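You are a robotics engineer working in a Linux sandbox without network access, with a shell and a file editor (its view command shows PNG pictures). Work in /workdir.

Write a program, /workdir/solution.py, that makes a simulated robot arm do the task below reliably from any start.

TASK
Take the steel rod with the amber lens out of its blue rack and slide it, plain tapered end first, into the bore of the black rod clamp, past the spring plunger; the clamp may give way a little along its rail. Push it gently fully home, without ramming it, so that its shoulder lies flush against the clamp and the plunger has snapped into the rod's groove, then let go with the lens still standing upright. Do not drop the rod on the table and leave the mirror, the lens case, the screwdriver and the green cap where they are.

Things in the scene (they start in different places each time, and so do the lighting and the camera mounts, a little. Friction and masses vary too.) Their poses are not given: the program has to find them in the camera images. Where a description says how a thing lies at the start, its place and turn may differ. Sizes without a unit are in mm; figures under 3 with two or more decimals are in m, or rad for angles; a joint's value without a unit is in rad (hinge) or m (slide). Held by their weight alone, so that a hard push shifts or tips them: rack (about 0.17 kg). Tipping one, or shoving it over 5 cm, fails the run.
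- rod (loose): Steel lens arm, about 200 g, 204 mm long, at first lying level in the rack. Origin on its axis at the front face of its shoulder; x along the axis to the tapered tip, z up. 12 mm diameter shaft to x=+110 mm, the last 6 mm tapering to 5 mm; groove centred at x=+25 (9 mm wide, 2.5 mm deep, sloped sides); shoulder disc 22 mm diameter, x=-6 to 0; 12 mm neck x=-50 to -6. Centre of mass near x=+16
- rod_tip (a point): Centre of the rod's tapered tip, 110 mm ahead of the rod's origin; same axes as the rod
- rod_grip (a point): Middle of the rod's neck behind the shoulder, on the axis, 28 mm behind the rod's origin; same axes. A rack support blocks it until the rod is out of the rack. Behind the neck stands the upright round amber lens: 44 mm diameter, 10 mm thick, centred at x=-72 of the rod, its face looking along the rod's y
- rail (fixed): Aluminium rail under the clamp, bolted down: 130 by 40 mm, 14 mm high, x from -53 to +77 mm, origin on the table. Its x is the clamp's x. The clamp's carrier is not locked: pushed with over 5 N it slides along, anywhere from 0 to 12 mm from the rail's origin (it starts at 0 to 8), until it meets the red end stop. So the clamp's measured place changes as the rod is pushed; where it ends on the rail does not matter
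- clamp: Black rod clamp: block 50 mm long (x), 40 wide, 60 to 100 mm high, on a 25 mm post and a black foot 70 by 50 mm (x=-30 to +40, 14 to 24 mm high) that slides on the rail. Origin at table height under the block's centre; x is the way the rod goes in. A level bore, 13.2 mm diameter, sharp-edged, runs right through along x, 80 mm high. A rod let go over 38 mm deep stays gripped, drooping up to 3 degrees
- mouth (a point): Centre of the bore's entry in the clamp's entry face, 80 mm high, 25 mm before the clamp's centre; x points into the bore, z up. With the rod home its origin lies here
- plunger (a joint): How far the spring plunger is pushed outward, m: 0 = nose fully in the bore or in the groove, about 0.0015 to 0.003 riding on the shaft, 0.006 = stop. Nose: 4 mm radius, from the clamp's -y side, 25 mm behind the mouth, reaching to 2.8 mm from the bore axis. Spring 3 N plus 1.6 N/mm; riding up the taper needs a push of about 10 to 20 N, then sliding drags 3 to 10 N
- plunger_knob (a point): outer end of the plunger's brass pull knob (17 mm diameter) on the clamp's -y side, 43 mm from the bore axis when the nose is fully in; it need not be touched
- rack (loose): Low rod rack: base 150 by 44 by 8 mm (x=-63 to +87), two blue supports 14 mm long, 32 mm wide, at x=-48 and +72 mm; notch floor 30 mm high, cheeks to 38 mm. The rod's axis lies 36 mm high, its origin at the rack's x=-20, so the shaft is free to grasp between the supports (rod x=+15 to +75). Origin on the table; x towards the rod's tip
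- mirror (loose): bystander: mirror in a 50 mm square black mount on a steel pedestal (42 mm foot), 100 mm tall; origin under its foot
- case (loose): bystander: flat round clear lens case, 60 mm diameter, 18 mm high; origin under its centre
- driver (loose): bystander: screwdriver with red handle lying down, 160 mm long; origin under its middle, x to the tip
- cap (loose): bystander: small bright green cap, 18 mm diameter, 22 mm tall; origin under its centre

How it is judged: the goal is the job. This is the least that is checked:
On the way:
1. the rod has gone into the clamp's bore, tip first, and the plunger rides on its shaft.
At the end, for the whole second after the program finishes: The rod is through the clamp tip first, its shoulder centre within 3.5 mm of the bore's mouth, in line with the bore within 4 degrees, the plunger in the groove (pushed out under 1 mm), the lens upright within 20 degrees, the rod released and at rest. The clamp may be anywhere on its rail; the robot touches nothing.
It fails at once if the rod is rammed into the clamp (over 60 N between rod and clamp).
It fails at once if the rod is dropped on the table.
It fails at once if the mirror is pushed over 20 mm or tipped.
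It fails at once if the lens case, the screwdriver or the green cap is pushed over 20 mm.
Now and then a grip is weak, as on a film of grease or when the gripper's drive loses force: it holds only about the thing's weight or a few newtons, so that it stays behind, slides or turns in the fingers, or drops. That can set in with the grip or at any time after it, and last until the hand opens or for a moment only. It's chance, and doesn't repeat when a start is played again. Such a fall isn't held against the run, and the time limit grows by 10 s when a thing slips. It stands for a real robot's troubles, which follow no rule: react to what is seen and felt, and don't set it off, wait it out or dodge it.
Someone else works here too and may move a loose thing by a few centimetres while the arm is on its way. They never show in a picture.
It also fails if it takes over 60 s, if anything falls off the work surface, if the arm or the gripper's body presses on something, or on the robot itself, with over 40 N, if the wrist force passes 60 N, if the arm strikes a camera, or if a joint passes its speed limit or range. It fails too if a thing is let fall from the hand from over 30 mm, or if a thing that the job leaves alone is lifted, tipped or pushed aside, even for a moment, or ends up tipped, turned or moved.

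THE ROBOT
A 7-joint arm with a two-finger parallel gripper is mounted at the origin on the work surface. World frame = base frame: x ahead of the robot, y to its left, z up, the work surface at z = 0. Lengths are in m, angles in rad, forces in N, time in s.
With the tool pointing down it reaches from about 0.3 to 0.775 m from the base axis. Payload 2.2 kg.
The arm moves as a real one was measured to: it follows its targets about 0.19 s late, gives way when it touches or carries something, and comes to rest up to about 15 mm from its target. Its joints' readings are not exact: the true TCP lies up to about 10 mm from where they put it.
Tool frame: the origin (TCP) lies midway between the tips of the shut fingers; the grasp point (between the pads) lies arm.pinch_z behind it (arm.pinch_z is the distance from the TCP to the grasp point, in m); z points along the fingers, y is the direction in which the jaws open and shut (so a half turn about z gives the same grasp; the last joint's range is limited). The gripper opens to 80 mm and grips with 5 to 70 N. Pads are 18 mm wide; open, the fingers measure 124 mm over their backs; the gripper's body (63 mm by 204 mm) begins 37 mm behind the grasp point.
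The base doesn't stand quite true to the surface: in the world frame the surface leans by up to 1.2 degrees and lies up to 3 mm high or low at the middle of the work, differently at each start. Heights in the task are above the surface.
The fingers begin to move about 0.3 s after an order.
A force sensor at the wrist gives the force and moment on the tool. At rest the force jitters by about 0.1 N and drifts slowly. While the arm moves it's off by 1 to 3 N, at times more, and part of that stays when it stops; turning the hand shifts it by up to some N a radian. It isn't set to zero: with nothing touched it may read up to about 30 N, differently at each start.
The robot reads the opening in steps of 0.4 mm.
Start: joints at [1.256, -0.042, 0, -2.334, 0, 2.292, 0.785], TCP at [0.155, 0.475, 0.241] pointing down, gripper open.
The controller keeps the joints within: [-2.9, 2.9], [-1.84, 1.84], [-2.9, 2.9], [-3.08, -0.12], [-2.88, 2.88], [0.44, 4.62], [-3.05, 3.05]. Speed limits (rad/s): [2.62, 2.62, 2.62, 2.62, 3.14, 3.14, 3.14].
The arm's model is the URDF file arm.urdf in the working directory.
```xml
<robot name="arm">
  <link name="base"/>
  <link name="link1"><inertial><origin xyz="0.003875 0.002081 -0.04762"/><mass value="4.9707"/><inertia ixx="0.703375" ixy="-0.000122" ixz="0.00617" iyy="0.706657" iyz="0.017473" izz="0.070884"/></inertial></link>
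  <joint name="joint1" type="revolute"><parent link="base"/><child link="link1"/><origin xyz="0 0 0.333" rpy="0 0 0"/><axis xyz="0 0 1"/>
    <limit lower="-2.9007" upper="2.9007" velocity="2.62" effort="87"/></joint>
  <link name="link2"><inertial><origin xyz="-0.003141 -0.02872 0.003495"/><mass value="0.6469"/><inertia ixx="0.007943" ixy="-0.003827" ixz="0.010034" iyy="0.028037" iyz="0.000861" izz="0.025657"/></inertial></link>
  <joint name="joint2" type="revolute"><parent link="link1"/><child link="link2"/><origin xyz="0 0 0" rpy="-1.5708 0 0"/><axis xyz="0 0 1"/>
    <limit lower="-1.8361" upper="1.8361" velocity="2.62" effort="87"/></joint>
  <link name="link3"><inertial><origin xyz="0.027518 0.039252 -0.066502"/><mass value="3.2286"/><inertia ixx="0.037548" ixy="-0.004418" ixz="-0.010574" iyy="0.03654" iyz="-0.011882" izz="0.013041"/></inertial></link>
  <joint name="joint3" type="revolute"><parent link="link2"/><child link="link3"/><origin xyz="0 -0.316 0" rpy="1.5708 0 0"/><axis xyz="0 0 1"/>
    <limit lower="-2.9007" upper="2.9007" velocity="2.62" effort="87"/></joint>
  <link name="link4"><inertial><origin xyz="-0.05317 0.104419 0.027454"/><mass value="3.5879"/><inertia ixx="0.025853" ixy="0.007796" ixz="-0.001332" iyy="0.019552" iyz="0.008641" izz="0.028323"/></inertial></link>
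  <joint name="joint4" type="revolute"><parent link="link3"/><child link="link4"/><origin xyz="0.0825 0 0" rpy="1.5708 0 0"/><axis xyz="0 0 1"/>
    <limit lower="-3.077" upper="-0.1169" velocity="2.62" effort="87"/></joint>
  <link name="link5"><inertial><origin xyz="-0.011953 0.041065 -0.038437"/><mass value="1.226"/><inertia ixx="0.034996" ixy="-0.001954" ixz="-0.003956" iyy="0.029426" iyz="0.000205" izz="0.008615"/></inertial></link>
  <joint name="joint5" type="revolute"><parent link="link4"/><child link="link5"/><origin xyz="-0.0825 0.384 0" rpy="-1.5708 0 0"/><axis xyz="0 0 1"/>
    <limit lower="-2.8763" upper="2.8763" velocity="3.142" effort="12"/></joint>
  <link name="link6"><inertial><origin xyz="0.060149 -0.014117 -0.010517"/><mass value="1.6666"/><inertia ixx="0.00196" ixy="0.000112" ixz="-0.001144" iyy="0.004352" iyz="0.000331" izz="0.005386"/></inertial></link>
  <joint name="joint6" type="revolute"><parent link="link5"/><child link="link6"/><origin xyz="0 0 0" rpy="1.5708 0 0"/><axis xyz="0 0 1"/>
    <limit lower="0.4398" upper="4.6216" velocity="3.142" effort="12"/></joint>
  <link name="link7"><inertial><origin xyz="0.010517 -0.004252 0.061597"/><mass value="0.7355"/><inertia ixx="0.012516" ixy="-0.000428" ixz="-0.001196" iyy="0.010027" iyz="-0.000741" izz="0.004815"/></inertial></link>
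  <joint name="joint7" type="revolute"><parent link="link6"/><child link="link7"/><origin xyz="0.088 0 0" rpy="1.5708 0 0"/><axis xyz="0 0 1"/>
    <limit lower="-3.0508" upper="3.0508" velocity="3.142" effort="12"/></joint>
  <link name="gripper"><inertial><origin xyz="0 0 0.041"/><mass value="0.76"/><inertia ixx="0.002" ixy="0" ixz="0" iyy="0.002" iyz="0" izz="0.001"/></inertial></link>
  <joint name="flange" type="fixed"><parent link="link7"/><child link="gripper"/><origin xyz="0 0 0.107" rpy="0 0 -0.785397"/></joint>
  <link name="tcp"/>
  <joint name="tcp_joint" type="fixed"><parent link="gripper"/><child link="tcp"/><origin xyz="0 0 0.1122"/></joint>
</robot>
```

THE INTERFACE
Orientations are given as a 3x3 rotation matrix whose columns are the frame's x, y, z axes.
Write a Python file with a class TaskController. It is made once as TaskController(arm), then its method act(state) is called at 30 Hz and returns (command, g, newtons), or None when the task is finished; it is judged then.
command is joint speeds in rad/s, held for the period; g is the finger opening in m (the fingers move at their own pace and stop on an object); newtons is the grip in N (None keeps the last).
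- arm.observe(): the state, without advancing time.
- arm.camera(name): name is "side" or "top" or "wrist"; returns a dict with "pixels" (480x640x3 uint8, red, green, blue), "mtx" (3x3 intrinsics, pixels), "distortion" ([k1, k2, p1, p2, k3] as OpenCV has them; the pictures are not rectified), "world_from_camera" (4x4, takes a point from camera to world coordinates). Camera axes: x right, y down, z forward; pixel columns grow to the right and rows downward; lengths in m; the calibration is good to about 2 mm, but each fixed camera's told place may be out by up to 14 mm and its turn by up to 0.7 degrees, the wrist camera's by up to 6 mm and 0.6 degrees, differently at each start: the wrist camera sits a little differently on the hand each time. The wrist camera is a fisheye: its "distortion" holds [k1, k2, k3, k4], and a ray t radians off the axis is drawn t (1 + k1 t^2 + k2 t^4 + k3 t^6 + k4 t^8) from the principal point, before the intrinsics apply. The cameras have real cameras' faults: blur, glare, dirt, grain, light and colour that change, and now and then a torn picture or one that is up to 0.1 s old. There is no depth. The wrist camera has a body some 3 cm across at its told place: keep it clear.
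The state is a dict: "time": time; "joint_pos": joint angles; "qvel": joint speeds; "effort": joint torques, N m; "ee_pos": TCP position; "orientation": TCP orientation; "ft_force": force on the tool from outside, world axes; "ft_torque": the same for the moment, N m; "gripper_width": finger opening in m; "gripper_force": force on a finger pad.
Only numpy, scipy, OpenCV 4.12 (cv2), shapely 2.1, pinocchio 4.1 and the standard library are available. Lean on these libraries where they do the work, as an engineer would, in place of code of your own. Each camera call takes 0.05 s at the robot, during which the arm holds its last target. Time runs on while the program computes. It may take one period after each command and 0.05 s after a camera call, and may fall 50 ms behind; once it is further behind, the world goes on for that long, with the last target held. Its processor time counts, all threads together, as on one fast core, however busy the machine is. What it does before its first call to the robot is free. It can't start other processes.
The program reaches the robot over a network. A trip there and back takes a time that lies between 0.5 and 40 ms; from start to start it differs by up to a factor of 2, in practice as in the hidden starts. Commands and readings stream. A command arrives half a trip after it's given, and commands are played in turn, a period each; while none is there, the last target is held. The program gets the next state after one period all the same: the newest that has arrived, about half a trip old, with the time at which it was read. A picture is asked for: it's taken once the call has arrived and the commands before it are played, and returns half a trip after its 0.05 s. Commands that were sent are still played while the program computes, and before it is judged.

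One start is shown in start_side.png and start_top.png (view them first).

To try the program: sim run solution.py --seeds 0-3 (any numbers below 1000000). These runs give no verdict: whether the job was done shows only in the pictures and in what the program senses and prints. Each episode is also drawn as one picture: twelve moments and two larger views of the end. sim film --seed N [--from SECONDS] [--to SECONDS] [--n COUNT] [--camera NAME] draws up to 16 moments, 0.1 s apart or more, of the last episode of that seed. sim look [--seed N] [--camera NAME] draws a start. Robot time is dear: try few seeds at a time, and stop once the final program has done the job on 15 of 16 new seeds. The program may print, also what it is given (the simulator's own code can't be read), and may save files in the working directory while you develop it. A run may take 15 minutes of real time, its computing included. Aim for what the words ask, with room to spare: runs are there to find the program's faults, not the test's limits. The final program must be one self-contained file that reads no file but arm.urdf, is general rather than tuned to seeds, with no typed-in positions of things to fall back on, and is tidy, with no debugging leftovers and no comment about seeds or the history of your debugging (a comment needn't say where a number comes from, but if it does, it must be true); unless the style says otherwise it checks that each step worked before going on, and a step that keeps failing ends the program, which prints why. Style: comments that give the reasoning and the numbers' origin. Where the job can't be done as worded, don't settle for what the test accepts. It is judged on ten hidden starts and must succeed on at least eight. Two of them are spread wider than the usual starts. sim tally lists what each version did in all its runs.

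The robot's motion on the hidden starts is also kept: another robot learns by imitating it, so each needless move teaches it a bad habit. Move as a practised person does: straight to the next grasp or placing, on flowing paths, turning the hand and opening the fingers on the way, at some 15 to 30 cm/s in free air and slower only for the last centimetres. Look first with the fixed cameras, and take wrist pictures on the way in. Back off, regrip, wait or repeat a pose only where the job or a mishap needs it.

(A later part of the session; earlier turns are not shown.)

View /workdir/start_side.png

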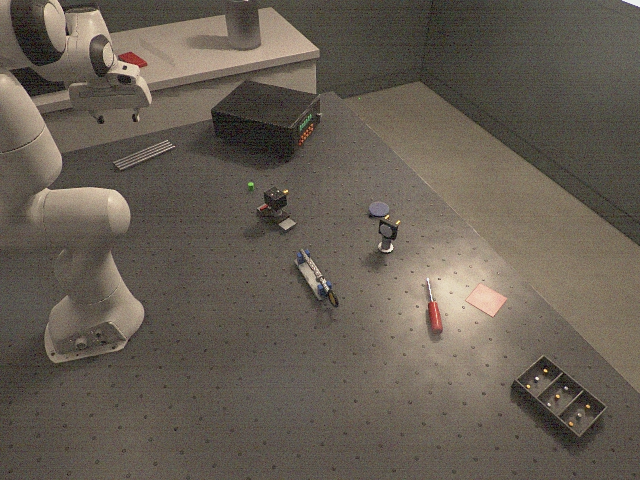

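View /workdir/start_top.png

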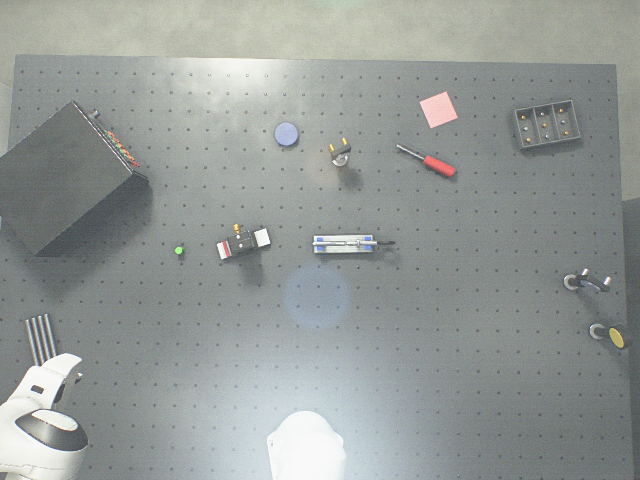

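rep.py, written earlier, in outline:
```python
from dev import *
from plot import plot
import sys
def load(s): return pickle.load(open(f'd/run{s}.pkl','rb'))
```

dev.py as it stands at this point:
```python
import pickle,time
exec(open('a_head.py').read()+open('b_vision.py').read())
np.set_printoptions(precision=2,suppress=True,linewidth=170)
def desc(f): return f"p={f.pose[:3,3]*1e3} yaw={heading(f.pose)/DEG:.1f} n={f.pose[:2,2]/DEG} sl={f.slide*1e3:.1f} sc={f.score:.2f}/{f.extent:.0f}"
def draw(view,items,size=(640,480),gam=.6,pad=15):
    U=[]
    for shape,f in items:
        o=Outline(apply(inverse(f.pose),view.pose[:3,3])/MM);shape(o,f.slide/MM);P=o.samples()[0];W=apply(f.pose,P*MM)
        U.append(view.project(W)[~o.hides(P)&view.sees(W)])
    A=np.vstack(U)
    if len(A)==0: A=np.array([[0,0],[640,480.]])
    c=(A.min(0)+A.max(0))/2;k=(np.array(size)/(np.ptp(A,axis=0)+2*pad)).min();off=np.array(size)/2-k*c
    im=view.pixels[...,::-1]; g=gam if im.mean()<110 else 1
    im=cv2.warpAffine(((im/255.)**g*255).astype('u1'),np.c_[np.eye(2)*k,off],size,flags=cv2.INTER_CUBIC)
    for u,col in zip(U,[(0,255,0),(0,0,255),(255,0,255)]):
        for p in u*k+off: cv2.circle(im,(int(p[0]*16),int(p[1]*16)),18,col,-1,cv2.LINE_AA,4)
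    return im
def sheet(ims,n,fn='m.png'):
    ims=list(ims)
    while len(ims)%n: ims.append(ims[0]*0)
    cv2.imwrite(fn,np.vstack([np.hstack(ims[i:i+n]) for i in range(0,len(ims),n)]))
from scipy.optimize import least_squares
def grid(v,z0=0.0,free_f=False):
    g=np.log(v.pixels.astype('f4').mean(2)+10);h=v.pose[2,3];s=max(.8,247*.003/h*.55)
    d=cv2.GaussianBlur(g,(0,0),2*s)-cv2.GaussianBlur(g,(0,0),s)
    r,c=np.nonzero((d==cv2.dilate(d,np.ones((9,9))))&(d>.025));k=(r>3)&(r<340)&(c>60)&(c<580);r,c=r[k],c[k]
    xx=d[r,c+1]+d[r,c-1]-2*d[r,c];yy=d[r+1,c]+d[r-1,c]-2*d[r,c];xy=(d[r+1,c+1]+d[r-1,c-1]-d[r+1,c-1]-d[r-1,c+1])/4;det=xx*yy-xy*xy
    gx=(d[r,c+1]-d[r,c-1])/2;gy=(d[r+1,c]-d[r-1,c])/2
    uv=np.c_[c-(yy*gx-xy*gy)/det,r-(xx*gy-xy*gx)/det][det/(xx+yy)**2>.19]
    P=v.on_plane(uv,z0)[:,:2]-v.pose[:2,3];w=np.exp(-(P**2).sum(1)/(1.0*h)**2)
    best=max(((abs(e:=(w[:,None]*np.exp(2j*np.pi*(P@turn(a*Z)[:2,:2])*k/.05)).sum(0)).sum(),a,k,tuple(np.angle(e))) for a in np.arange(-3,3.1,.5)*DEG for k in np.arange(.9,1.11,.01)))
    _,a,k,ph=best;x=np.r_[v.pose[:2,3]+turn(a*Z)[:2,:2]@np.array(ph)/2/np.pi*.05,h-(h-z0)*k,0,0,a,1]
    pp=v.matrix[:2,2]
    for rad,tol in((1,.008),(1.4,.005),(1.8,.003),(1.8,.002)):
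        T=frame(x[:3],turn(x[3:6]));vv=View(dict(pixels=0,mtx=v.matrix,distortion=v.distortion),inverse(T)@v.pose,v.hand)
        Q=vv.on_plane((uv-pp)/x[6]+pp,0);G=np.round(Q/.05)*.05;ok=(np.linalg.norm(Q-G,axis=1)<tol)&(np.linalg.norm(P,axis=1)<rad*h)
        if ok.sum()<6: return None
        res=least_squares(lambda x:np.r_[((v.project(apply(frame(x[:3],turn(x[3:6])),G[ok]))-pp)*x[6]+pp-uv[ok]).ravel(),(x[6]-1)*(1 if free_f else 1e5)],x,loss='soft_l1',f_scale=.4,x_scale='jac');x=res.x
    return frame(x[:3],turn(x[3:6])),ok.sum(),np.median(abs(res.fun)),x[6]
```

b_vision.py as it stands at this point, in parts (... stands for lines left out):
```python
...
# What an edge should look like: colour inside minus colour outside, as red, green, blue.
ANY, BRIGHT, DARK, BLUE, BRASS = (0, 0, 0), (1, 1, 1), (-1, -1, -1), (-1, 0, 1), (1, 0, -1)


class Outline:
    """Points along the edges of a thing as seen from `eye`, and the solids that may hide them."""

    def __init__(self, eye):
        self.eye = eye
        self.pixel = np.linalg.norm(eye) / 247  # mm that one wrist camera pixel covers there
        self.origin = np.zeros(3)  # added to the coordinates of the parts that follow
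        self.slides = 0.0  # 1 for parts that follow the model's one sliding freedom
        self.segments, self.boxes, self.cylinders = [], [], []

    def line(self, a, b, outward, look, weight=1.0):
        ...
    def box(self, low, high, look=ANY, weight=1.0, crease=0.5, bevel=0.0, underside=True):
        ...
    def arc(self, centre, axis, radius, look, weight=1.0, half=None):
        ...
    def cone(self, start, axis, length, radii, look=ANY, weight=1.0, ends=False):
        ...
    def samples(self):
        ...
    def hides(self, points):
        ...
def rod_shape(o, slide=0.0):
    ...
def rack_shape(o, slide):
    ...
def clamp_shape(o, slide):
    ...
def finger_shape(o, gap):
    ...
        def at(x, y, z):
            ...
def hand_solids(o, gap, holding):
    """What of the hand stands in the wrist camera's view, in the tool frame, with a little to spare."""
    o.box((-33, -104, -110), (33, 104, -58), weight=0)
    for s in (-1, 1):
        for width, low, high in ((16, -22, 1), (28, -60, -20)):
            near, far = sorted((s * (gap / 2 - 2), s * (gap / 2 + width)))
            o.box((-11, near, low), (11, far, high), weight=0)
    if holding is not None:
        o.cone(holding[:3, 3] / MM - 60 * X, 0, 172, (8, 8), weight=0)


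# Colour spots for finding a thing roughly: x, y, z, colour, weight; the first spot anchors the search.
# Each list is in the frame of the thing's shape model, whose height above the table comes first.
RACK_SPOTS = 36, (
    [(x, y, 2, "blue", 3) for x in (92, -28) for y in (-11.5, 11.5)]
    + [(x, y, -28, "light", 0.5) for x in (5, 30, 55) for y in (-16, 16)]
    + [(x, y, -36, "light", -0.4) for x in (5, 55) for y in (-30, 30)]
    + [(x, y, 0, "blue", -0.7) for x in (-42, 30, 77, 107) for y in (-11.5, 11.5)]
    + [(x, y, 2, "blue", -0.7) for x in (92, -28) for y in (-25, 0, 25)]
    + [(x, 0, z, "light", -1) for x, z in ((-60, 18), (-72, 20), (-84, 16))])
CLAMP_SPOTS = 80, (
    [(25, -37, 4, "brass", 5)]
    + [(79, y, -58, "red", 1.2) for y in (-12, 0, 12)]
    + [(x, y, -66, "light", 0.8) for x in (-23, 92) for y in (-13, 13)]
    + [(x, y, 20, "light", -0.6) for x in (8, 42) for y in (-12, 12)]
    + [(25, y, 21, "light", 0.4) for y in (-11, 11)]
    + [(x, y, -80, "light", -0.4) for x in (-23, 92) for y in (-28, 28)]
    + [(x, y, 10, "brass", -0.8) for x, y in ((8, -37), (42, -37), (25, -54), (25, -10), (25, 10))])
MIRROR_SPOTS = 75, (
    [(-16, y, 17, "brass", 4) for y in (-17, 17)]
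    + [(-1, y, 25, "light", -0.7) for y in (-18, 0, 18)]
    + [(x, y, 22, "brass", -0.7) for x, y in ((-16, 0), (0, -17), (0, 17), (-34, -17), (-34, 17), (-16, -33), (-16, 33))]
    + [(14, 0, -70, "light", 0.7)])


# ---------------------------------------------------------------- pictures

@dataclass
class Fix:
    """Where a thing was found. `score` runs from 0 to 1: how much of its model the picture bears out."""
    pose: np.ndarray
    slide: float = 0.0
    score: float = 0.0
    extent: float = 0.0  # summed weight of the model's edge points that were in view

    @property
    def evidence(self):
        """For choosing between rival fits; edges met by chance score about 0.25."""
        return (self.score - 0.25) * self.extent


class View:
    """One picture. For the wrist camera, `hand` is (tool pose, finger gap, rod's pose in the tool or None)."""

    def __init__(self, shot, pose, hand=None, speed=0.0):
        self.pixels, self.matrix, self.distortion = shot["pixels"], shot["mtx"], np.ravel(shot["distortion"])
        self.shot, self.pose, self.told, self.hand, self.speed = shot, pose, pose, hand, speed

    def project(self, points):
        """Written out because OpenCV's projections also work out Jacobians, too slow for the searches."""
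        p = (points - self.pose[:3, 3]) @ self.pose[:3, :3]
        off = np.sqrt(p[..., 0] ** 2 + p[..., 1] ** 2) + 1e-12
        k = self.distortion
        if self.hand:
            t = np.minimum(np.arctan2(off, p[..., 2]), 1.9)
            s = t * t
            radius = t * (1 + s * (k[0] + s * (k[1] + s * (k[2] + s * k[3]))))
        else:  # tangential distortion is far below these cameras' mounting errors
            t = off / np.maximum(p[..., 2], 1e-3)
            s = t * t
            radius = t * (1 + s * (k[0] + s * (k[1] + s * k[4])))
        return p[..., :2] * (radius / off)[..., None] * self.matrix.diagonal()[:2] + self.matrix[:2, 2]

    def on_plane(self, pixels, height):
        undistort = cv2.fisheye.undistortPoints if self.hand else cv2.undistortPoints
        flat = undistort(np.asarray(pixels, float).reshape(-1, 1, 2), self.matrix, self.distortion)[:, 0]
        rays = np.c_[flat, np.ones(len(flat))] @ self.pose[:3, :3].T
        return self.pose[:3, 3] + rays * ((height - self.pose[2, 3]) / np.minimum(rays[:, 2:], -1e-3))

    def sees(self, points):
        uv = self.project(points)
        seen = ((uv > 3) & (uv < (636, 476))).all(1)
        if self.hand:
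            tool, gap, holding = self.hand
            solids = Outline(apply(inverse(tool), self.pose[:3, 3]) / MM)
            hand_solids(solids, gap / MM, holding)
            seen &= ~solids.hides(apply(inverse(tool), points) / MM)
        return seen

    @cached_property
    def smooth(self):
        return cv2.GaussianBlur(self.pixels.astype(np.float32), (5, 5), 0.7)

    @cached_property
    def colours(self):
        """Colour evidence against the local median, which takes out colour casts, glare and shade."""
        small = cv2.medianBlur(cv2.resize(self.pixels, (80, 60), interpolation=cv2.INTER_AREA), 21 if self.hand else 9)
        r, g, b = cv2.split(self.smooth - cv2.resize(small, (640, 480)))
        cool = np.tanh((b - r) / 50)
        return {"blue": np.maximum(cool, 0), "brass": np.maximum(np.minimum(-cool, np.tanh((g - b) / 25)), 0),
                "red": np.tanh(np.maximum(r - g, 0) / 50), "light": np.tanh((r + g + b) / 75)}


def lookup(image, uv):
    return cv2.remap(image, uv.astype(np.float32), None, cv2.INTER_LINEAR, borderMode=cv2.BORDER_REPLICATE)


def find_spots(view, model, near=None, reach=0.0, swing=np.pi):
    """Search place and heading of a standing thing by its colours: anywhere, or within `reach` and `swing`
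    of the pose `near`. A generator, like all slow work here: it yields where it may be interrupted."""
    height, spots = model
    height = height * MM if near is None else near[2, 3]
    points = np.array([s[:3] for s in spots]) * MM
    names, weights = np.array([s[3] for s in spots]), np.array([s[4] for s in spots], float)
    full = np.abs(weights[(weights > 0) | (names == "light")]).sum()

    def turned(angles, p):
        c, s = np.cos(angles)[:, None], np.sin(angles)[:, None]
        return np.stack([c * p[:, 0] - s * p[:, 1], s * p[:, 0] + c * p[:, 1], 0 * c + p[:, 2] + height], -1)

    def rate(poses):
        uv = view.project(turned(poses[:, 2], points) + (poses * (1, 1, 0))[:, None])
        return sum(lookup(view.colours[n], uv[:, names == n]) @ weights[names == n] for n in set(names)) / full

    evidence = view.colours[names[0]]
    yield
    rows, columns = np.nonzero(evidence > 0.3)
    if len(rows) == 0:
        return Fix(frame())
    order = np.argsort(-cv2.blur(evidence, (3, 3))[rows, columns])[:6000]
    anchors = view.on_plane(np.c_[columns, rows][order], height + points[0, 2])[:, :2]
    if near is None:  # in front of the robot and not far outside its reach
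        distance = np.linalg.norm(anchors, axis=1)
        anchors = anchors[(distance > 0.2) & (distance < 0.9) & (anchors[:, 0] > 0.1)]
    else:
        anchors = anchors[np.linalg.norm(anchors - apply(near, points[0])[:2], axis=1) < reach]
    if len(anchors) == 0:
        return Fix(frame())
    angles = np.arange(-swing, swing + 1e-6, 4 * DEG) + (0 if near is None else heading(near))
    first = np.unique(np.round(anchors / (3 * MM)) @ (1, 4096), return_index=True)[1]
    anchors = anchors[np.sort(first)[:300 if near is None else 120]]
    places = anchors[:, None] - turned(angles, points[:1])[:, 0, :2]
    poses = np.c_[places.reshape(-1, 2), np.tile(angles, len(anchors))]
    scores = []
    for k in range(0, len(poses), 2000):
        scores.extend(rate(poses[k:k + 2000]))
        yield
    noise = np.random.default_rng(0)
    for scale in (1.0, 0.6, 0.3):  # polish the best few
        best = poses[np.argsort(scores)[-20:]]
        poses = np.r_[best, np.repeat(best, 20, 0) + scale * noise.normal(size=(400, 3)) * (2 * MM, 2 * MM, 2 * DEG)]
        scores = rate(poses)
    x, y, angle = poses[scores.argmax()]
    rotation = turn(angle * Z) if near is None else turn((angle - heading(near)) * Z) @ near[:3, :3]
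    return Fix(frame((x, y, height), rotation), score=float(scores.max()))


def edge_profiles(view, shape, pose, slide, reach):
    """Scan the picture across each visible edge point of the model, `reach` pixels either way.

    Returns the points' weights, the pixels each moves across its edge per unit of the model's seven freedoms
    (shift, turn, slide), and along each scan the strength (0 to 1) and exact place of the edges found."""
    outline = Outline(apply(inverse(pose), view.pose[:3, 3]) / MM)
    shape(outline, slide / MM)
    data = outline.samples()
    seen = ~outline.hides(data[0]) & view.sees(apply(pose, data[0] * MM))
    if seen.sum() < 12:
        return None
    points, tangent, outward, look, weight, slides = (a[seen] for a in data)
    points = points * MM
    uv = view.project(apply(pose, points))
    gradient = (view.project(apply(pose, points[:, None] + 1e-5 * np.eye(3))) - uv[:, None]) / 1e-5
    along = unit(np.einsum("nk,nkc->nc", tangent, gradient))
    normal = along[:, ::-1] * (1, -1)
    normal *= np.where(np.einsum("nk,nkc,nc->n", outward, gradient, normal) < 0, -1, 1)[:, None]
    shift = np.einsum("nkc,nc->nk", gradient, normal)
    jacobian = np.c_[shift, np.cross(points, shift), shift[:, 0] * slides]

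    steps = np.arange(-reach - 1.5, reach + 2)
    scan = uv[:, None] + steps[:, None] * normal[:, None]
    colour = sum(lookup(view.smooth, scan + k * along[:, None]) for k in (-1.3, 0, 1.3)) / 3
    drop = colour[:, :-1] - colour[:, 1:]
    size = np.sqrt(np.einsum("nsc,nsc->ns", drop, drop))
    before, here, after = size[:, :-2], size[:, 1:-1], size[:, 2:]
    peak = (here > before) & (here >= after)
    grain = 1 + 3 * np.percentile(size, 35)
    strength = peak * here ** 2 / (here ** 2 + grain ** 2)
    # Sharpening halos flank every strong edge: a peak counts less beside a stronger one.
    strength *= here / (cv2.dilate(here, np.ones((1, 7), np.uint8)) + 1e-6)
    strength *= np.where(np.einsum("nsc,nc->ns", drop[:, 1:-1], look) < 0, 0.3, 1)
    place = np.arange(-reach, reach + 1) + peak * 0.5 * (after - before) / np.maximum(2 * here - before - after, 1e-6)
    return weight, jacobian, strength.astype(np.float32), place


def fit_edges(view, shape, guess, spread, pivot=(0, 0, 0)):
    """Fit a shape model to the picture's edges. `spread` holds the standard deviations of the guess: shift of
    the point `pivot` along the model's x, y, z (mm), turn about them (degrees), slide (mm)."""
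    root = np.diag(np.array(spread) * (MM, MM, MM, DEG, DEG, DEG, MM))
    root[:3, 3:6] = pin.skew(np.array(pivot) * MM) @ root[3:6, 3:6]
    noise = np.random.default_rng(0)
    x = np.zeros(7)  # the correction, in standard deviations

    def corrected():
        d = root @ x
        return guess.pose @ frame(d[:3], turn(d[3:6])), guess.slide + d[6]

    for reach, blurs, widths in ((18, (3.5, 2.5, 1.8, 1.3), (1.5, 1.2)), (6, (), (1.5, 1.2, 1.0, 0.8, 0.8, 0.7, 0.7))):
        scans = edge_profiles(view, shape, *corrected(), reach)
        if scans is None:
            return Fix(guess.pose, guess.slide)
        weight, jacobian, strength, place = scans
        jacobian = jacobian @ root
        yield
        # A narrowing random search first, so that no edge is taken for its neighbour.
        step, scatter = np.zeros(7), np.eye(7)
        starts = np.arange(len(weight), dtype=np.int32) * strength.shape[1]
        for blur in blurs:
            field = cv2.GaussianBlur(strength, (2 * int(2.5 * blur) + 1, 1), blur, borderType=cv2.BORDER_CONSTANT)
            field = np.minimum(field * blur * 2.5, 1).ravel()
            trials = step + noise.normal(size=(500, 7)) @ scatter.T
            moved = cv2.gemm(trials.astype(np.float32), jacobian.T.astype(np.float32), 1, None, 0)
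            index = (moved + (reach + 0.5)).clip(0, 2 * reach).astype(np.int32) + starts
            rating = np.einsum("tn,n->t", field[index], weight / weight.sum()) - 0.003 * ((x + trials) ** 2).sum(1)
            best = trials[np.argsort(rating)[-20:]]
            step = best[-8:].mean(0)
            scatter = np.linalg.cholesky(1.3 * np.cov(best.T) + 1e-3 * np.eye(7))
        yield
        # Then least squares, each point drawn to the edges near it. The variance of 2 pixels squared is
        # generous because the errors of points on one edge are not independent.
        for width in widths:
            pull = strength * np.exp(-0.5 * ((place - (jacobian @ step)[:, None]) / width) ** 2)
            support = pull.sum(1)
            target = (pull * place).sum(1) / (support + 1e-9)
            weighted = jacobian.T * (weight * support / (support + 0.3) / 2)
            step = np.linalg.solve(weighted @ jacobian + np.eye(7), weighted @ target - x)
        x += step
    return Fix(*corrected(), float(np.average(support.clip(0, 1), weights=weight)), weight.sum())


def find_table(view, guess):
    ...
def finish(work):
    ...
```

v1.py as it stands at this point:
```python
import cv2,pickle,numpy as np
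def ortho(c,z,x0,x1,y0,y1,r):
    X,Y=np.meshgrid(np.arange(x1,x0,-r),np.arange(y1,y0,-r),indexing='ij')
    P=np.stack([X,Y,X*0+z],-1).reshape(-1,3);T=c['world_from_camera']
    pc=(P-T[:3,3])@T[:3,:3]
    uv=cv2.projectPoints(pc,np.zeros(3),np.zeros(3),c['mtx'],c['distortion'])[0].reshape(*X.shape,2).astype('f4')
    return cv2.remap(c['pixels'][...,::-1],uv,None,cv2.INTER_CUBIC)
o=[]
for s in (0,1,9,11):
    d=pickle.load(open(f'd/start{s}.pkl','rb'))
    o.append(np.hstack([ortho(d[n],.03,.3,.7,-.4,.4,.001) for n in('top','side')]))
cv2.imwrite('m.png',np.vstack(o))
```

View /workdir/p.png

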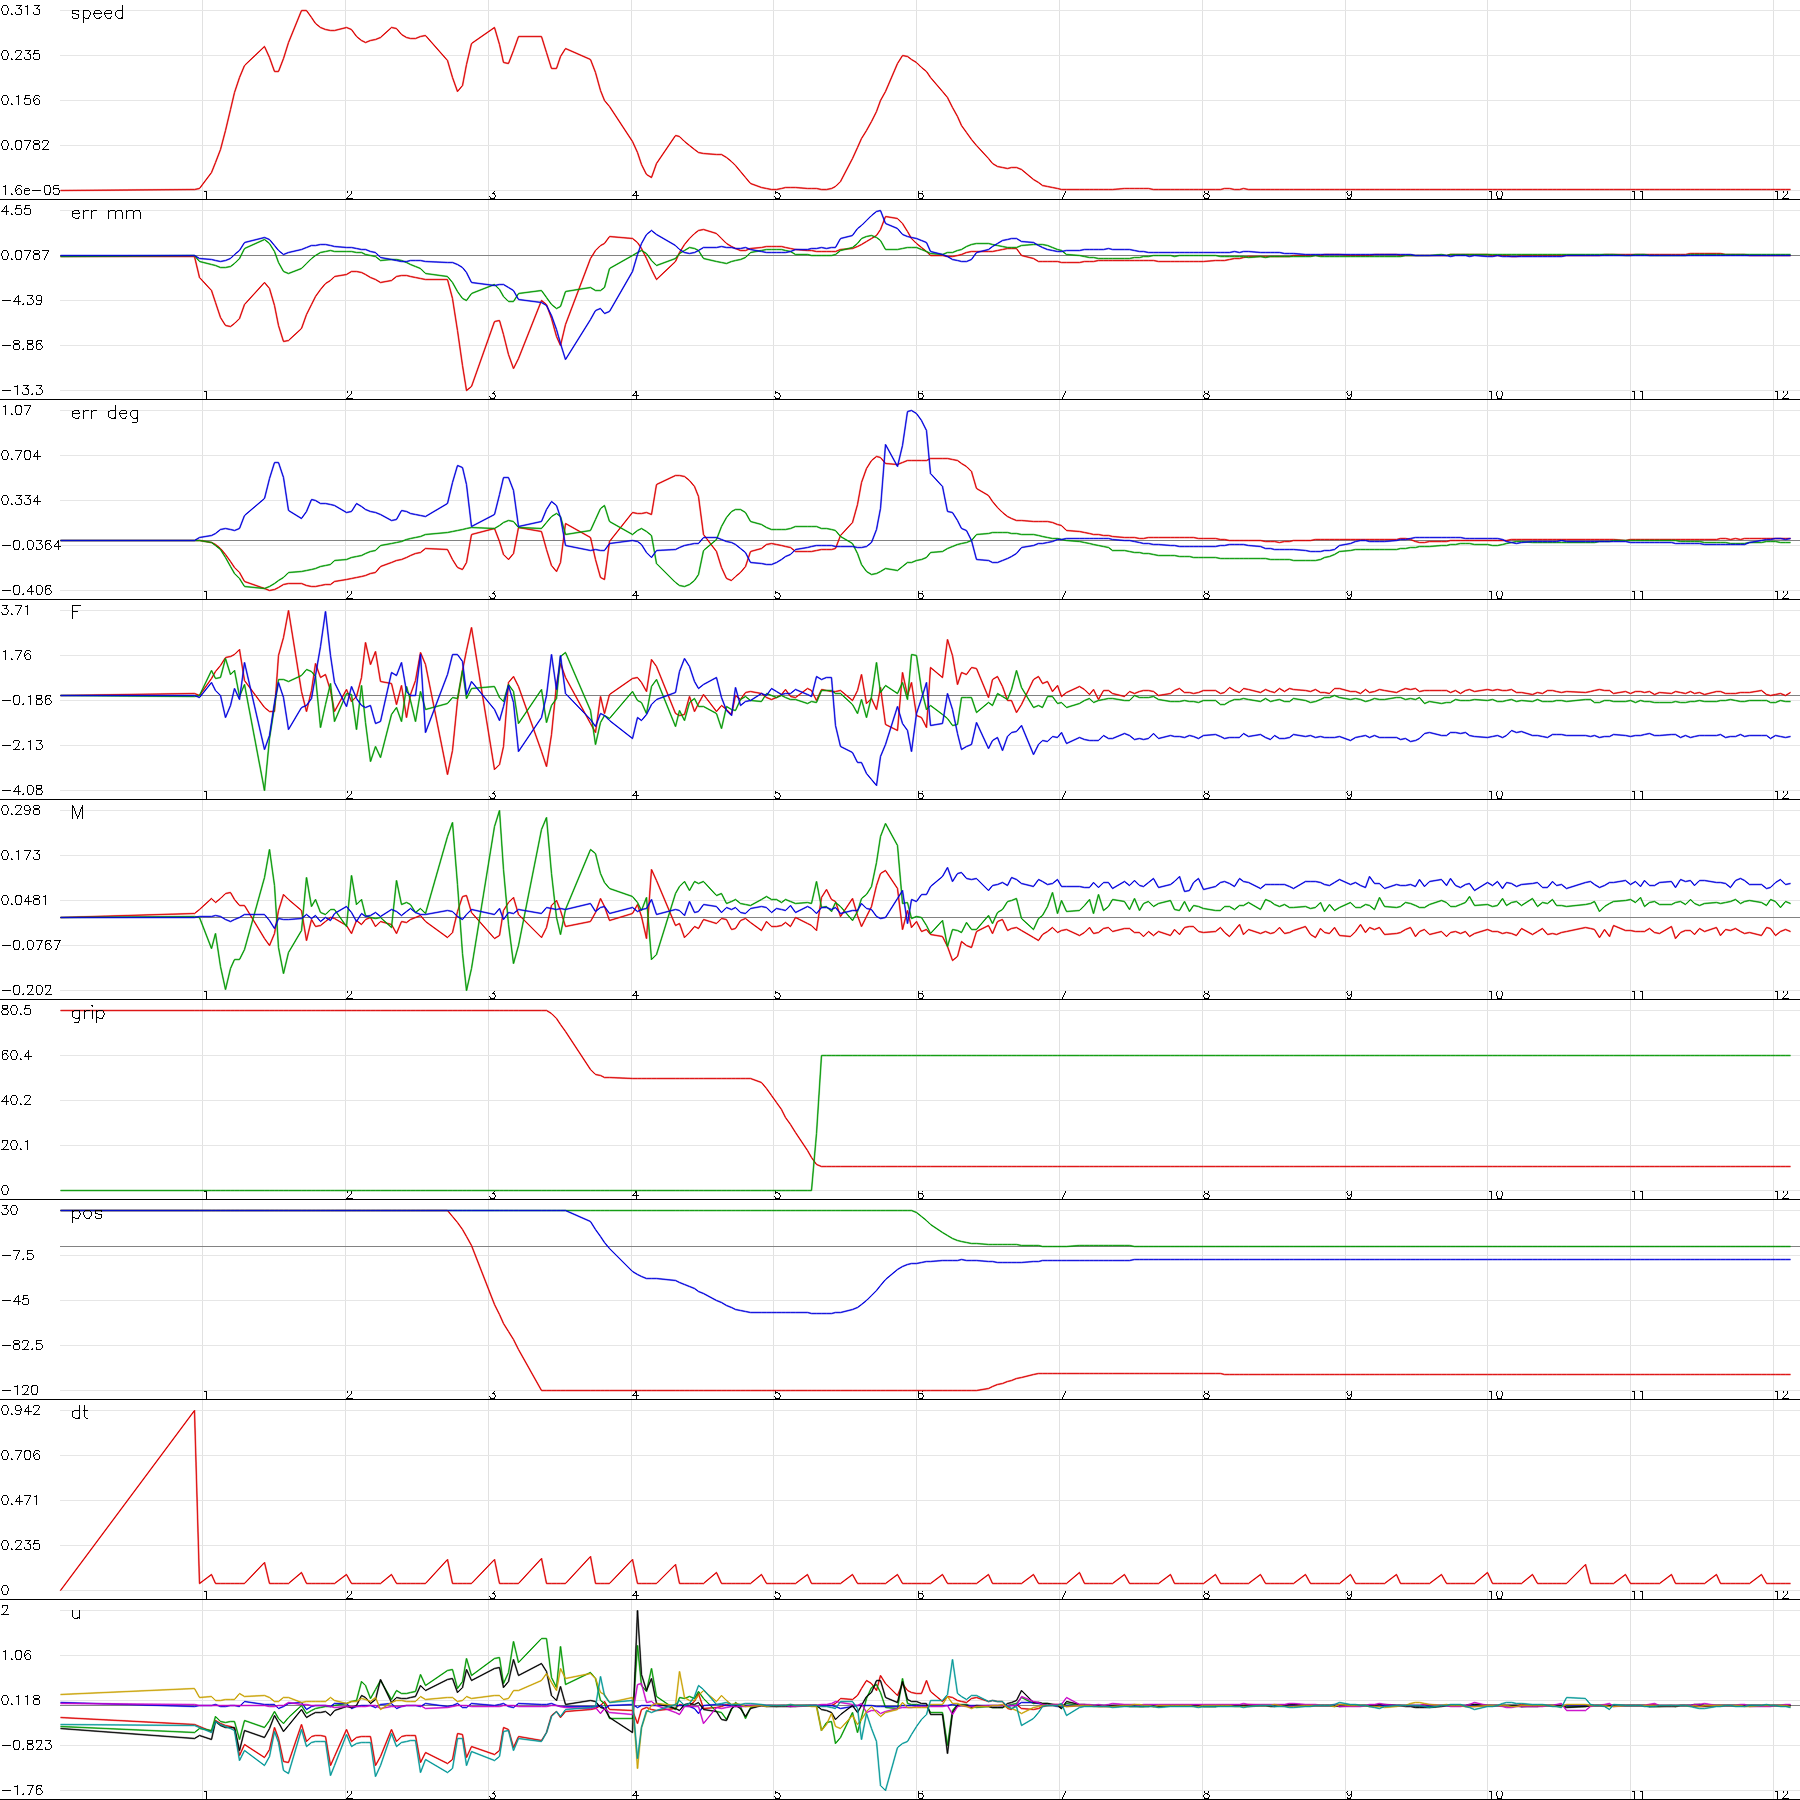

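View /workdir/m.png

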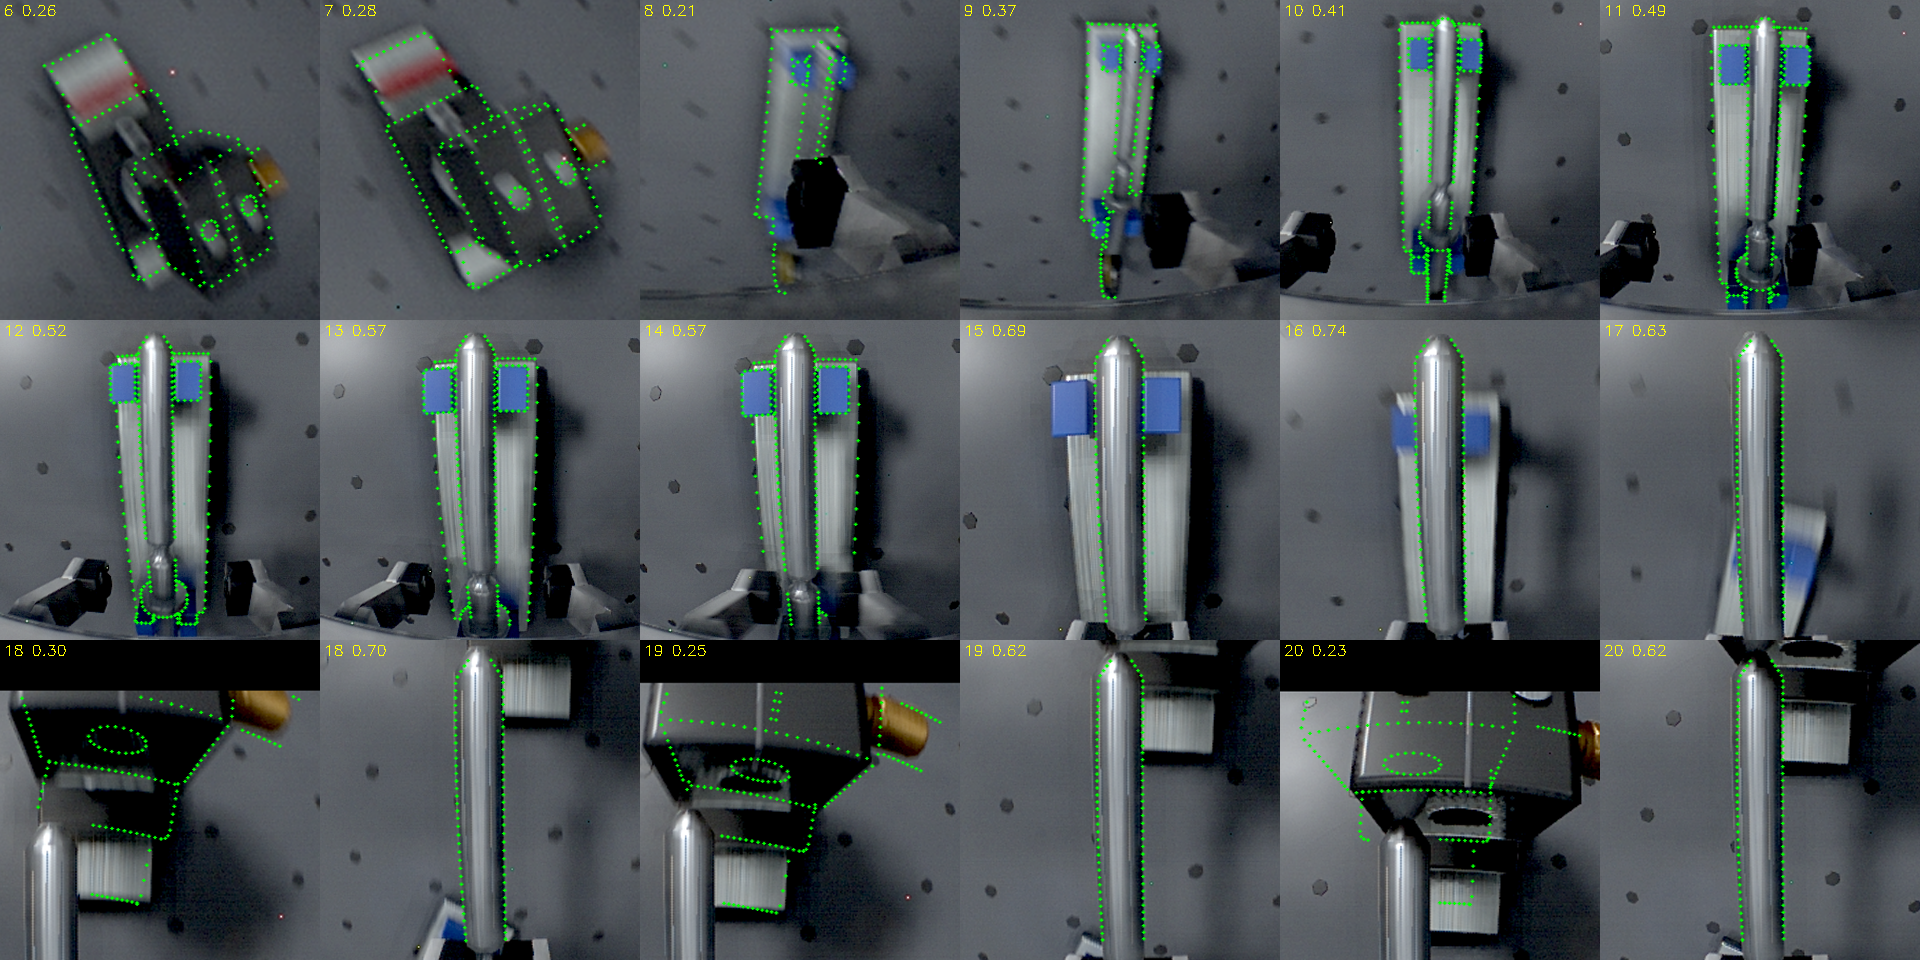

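```bash
cd /workdir; python - <<'E'
s=open('b_vision.py').read()
a=s.index("        p = (points - self.pose[:3, 3])");b=s.index("    def on_plane")
s=s[:a]+'''        x, y, z = cv2.split(cv2.transform(points.reshape(1, -1, 3), inverse(self.pose)[:3]))
        off = np.sqrt(x * x + y * y) + 1e-12
        k = self.distortion.tolist()
        if self.hand:
            t = np.minimum(np.arctan2(off, z), 1.9)
            s = t * t
            scale = t * (1 + s * (k[0] + s * (k[1] + s * (k[2] + s * k[3])))) / off
        else:  # tangential distortion is far below these cameras' mounting errors
            t = off / np.maximum(z, 0.1)
            s = t * t
            scale = t * (1 + s * (k[0] + s * (k[1] + s * k[4]))) / off
        return cv2.transform(cv2.merge([x * scale, y * scale]), self.matrix[:2]).reshape(*points.shape[:-1], 2)

'''+s[b:]
s=s.replace('''

def lookup(image, uv):
    return cv2.remap(image, uv.astype(np.float32), None, cv2.INTER_LINEAR, borderMode=cv2.BORDER_REPLICATE)
''','''
    @cached_property
    def edge_field(self):
        """Edge directions at half size, as cosine and sine of the doubled angle so that polarity drops out.
        Faint and strong edges count alike, and each is smeared to a few pixels' width."""
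        grey = cv2.sqrt(cv2.pyrDown(cv2.cvtColor(self.pixels, cv2.COLOR_RGB2GRAY).astype(np.float32)) + 5)
        gx, gy = cv2.Sobel(grey, -1, 1, 0), cv2.Sobel(grey, -1, 0, 1)
        energy = gx * gx + gy * gy
        energy += 0.5 + 8 * np.median(energy[::4, ::4])
        return cv2.GaussianBlur(cv2.merge([(gx * gx - gy * gy) / energy, 2 * gx * gy / energy]), (0, 0), 0.8)


def lookup(image, uv, border=cv2.BORDER_CONSTANT):
    return cv2.remap(image, uv.astype(np.float32), None, cv2.INTER_LINEAR, borderMode=border)


def placed(points, poses):
    """The points, turned about z and shifted, for each row (x, y, angle) of `poses`."""
    (x, y, angle), (px, py, pz) = poses.astype(np.float32).T[..., None], points.astype(np.float32).T
    c, s = np.cos(angle), np.sin(angle)
    return cv2.merge([x + c * px - s * py, y + s * px + c * py, 0 * c + pz])
''')
a=s.index("    def turned(angles");b=s.index("        return sum(lookup(view.colours")
s=s[:a]+'''    def rate(poses):
        uv = view.project(placed(points + height * Z, poses))
'''+s[b:]
s=s.replace("turned(angles, points[:1])[:, 0, :2]","placed(points[:1], angles[:, None] * Z)[:, 0, :2]")
s=s.replace("scan + k * along[:, None])","scan + k * along[:, None], cv2.BORDER_REPLICATE)")
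s=s.replace("range(0, len(poses), 2000)","range(0, len(poses), 3000)").replace("k + 2000","k + 3000")
a=s.index("def edge_profiles");b=s.index("    steps = np.arange(-reach")
s=s[:a]+'''class Edges:
    """The edge points of a shape model that a picture should show, and where it should show them."""

    def __init__(self, view, shape, pose, slide):
        outline = Outline(apply(inverse(pose), view.pose[:3, 3]) / MM, view.matrix[0, 0])
        shape(outline, slide / MM)
        data = outline.samples()
        seen = ~outline.hides(data[0]) & view.sees(apply(pose, data[0] * MM))
        self.enough = seen.sum() >= 12
        if not self.enough:
            return
        points, tangent, outward, self.look, self.weight, slides = (a[seen] for a in data)
        self.points = points * MM
        self.uv = view.project(apply(pose, self.points))
        gradient = (view.project(apply(pose, self.points[:, None] + 1e-5 * np.eye(3))) - self.uv[:, None]) / 1e-5
        self.along = unit(np.einsum("nk,nkc->nc", tangent, gradient))
        self.normal = self.along[:, ::-1] * (1, -1)
        self.normal *= np.where(np.einsum("nk,nkc,nc->n", outward, gradient, self.normal) < 0, -1, 1)[:, None]
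        # Pixels that each point moves across its edge, per unit of the model's shift, turn and slide.
        shift = np.einsum("nkc,nc->nk", gradient, self.normal)
        self.jacobian = np.c_[shift, np.cross(self.points, shift), shift[:, 0] * slides]


def sweep_edges(view, shape, guess, reach, swing):
    """The pose, within `reach` and `swing` of the guess on the table, whose edges best overlie the picture's."""
    edges = Edges(view, shape, guess.pose, guess.slide)
    if not edges.enough:
        return guess
    field = view.edge_field
    some = slice(None, None, 1 + len(edges.weight) // 100)
    nx, ny = edges.normal[some].T
    wanted = (np.c_[nx * nx - ny * ny, 2 * nx * ny] * edges.weight[some, None]).astype(np.float32)
    centre = apply(guess.pose, edges.points.mean(0)) * (1, 1, 0)
    points = apply(guess.pose, edges.points[some]) - centre
    shifts, angles = np.arange(-reach, reach + 1e-6, 1.5 * MM), np.arange(-swing, swing + 1e-6, 3 * DEG)
    poses = np.stack(np.meshgrid(shifts, shifts, angles), -1).reshape(-1, 3) + centre
    scores = []
    for k in range(0, len(poses), 1500):
        yield
        scores.extend(np.einsum("pnc,nc->p", lookup(field, view.project(placed(points, poses[k:k + 1500]))), wanted))
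    x, y, angle = poses[np.argmax(scores)]
    return Fix(frame((x, y, 0), turn(angle * Z)) @ frame(-centre) @ guess.pose, guess.slide)


def scan_edges(view, edges, reach):
    """Scan the picture across each edge point, `reach` pixels either way. Returns, along each scan, the
    strength (0 to 1) and the exact place of the edges met."""
    uv, normal, along, look = edges.uv, edges.normal, edges.along, edges.look
'''+s[b:]
s=s.replace("return weight, jacobian, strength.astype","return strength.astype")
s=s.replace('''        scans = edge_profiles(view, shape, *corrected(), reach)
        if scans is None:
            return Fix(guess.pose, guess.slide)
        weight, jacobian, strength, place = scans
        jacobian = jacobian @ root
''','''        edges = Edges(view, shape, *corrected())
        if not edges.enough:
            return Fix(guess.pose, guess.slide)
        weight, jacobian = edges.weight, edges.jacobian @ root
        strength, place = scan_edges(view, edges, reach)
''')
s=s.replace("def __init__(self, eye):","def __init__(self, eye, focal_length):").replace("/ 247  # mm that one wrist camera pixel","/ focal_length  # mm that one pixel").replace("self.pose[:3, 3]) / MM)\n            hand_solids","self.pose[:3, 3]) / MM, self.matrix[0, 0])\n            hand_solids")
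s=s.replace("        yield\n        # Then least","        if blurs:\n            yield\n        # Then least")
open('b_vision.py','w').write(s)
E
cat > t4.py <<'E'
from rep import *
L=load(1)
def prof(g):
    T=[]
    while True:
        t=time.process_time()
        try: next(g)
        except StopIteration as e: T.append(time.process_time()-t);print('   ms',np.array(T)*1e3);return e.value
        T.append(time.process_time()-t)
for i in (7,18,19,20):
    f=[f for f in L['fits'] if f['i']==i][0];v=vw(L,f);g=Fix(**f['guess'])
    prof(find_table(v,L['tables'][i]['guess']))
    print(i,desc(prof(find_spots(v,CLAMP_SPOTS,g.pose,.05,12*DEG))))
    c=prof(sweep_edges(v,clamp_shape,g,.024,3*DEG));print(desc(c));print(desc(prof(fit_edges(v,clamp_shape,c,(3,3,.2,.05,.05,2,2.5),(25,0,0)))))
for s in range(14):
    d=pickle.load(open(f'd/start{s}.pkl','rb'));v=View(d['top'],d['top']['world_from_camera']);t=time.process_time()
    for m,sh,sl in ((RACK_SPOTS,rack_shape,0),(CLAMP_SPOTS,clamp_shape,-.004)):
        c=finish(find_spots(v,m));c.slide=sl;f=finish(fit_edges(v,sh,c,(2,2,0,0,0,3,2),(25,0,0)));print(s,f'{heading(c.pose)/DEG:.1f} {heading(f.pose)/DEG:.1f} {f.score:.2f}',end=' | ')
    print(time.process_time()-t)
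sheet([cv2.resize(((L['shots'][i]['shot']['pixels'][70:370,260:330,::-1]/255)**.6*255).astype('u1'),None,fx=4,fy=4,interpolation=cv2.INTER_CUBIC) for i in (13,15,16,17,18,20)],6)
E
python t4.py
```

View /workdir/m.png

```text
   ms [7.58 2.31 6.12]
   ms [22.05  6.35  3.45]
7 p=[540.57 157.75  84.04] yaw=110.6 n=[ 0.65 -0.51] sl=0.0 sc=0.71/0
   ms [ 7.88 14.58  7.3   1.85]
p=[496.48 188.66  84.04] yaw=107.7 n=[ 0.62 -0.54] sl=-4.0 sc=0.00/0
   ms [5.85 6.77 8.74 0.93]
p=[499.33 190.56  84.04] yaw=108.3 n=[ 0.62 -0.54] sl=-4.0 sc=0.14/178
   ms [8.67 1.4  7.84]
   ms [17.39  5.53  4.12]
18 p=[531.34 154.41  83.81] yaw=97.1 n=[0.35 0.48] sl=0.0 sc=0.40/0
   ms [10.78  5.4   5.38  1.82]
p=[505.16 144.53  83.81] yaw=110.9 n=[0.22 0.55] sl=-4.0 sc=0.00/0
   ms [6.37 5.09 5.44 0.72]
p=[507.19 145.73  83.79] yaw=110.1 n=[0.22 0.55] sl=-4.2 sc=0.13/87
   ms [8.76 1.39 3.89]
   ms [14.97  4.25  4.  ]
19 p=[531.87 152.6   84.18] yaw=100.6 n=[0.29 0.45] sl=0.0 sc=0.42/0
   ms [ 6.84 11.28  6.28  1.89]
p=[504.6  150.99  84.18] yaw=107.9 n=[0.23 0.48] sl=-4.0 sc=0.00/0
   ms [6.43 5.16 5.87 0.89]
p=[501.26 149.79  84.2 ] yaw=105.8 n=[0.23 0.48] sl=-4.2 sc=0.07/112
   ms [8.08 1.36 3.9 ]
   ms [14.89  4.1   3.48]
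20 p=[533.41 154.59  84.33] yaw=97.0 n=[0.29 0.36] sl=0.0 sc=0.48/0
   ms [7.09 9.28 6.17 1.79]
p=[500.43 137.21  84.33] yaw=110.9 n=[0.2  0.42] sl=-4.0 sc=0.00/0
   ms [6.04 5.58 5.38 0.86]
p=[499.37 137.49  84.31] yaw=111.3 n=[0.2  0.42] sl=-2.7 sc=0.06/163
0 85.1 85.0 0.56 | 0 72.8 70.4 0.44 | 0.1843577300000001
1 83.3 82.4 0.44 | 1 110.7 108.4 0.52 | 0.17870989299999973
2 92.9 93.1 0.44 | 2 69.8 72.8 0.45 | 0.1290116910000001
3 105.2 105.8 0.47 | 3 92.4 92.9 0.54 | 0.12914775499999998
4 124.1 124.1 0.51 | 4 75.8 73.2 0.50 | 0.14003107399999992
5 52.1 51.3 0.49 | 5 83.0 81.1 0.42 | 0.16090448900000043
6 107.4 106.6 0.49 | 6 88.7 85.7 0.41 | 0.16521924899999973
7 78.4 78.8 0.50 | 7 79.7 79.1 0.52 | 0.15693301899999978
8 52.5 52.7 0.51 | 8 102.8 101.1 0.47 | 0.13711512199999998
9 58.1 57.9 0.47 | 9 97.9 100.2 0.38 | 0.14648911899999995
10 58.1 58.3 0.47 | 10 78.1 76.3 0.47 | 0.15915215799999993
11 121.3 120.7 0.49 | 11 74.2 71.6 0.53 | 0.14135712399999978
12 89.0 89.5 0.52 | 12 78.0 77.1 0.52 | 0.14358589300000002
13 117.7 117.9 0.43 | 13 82.4 80.7 0.45 | 0.13309365400000006
```

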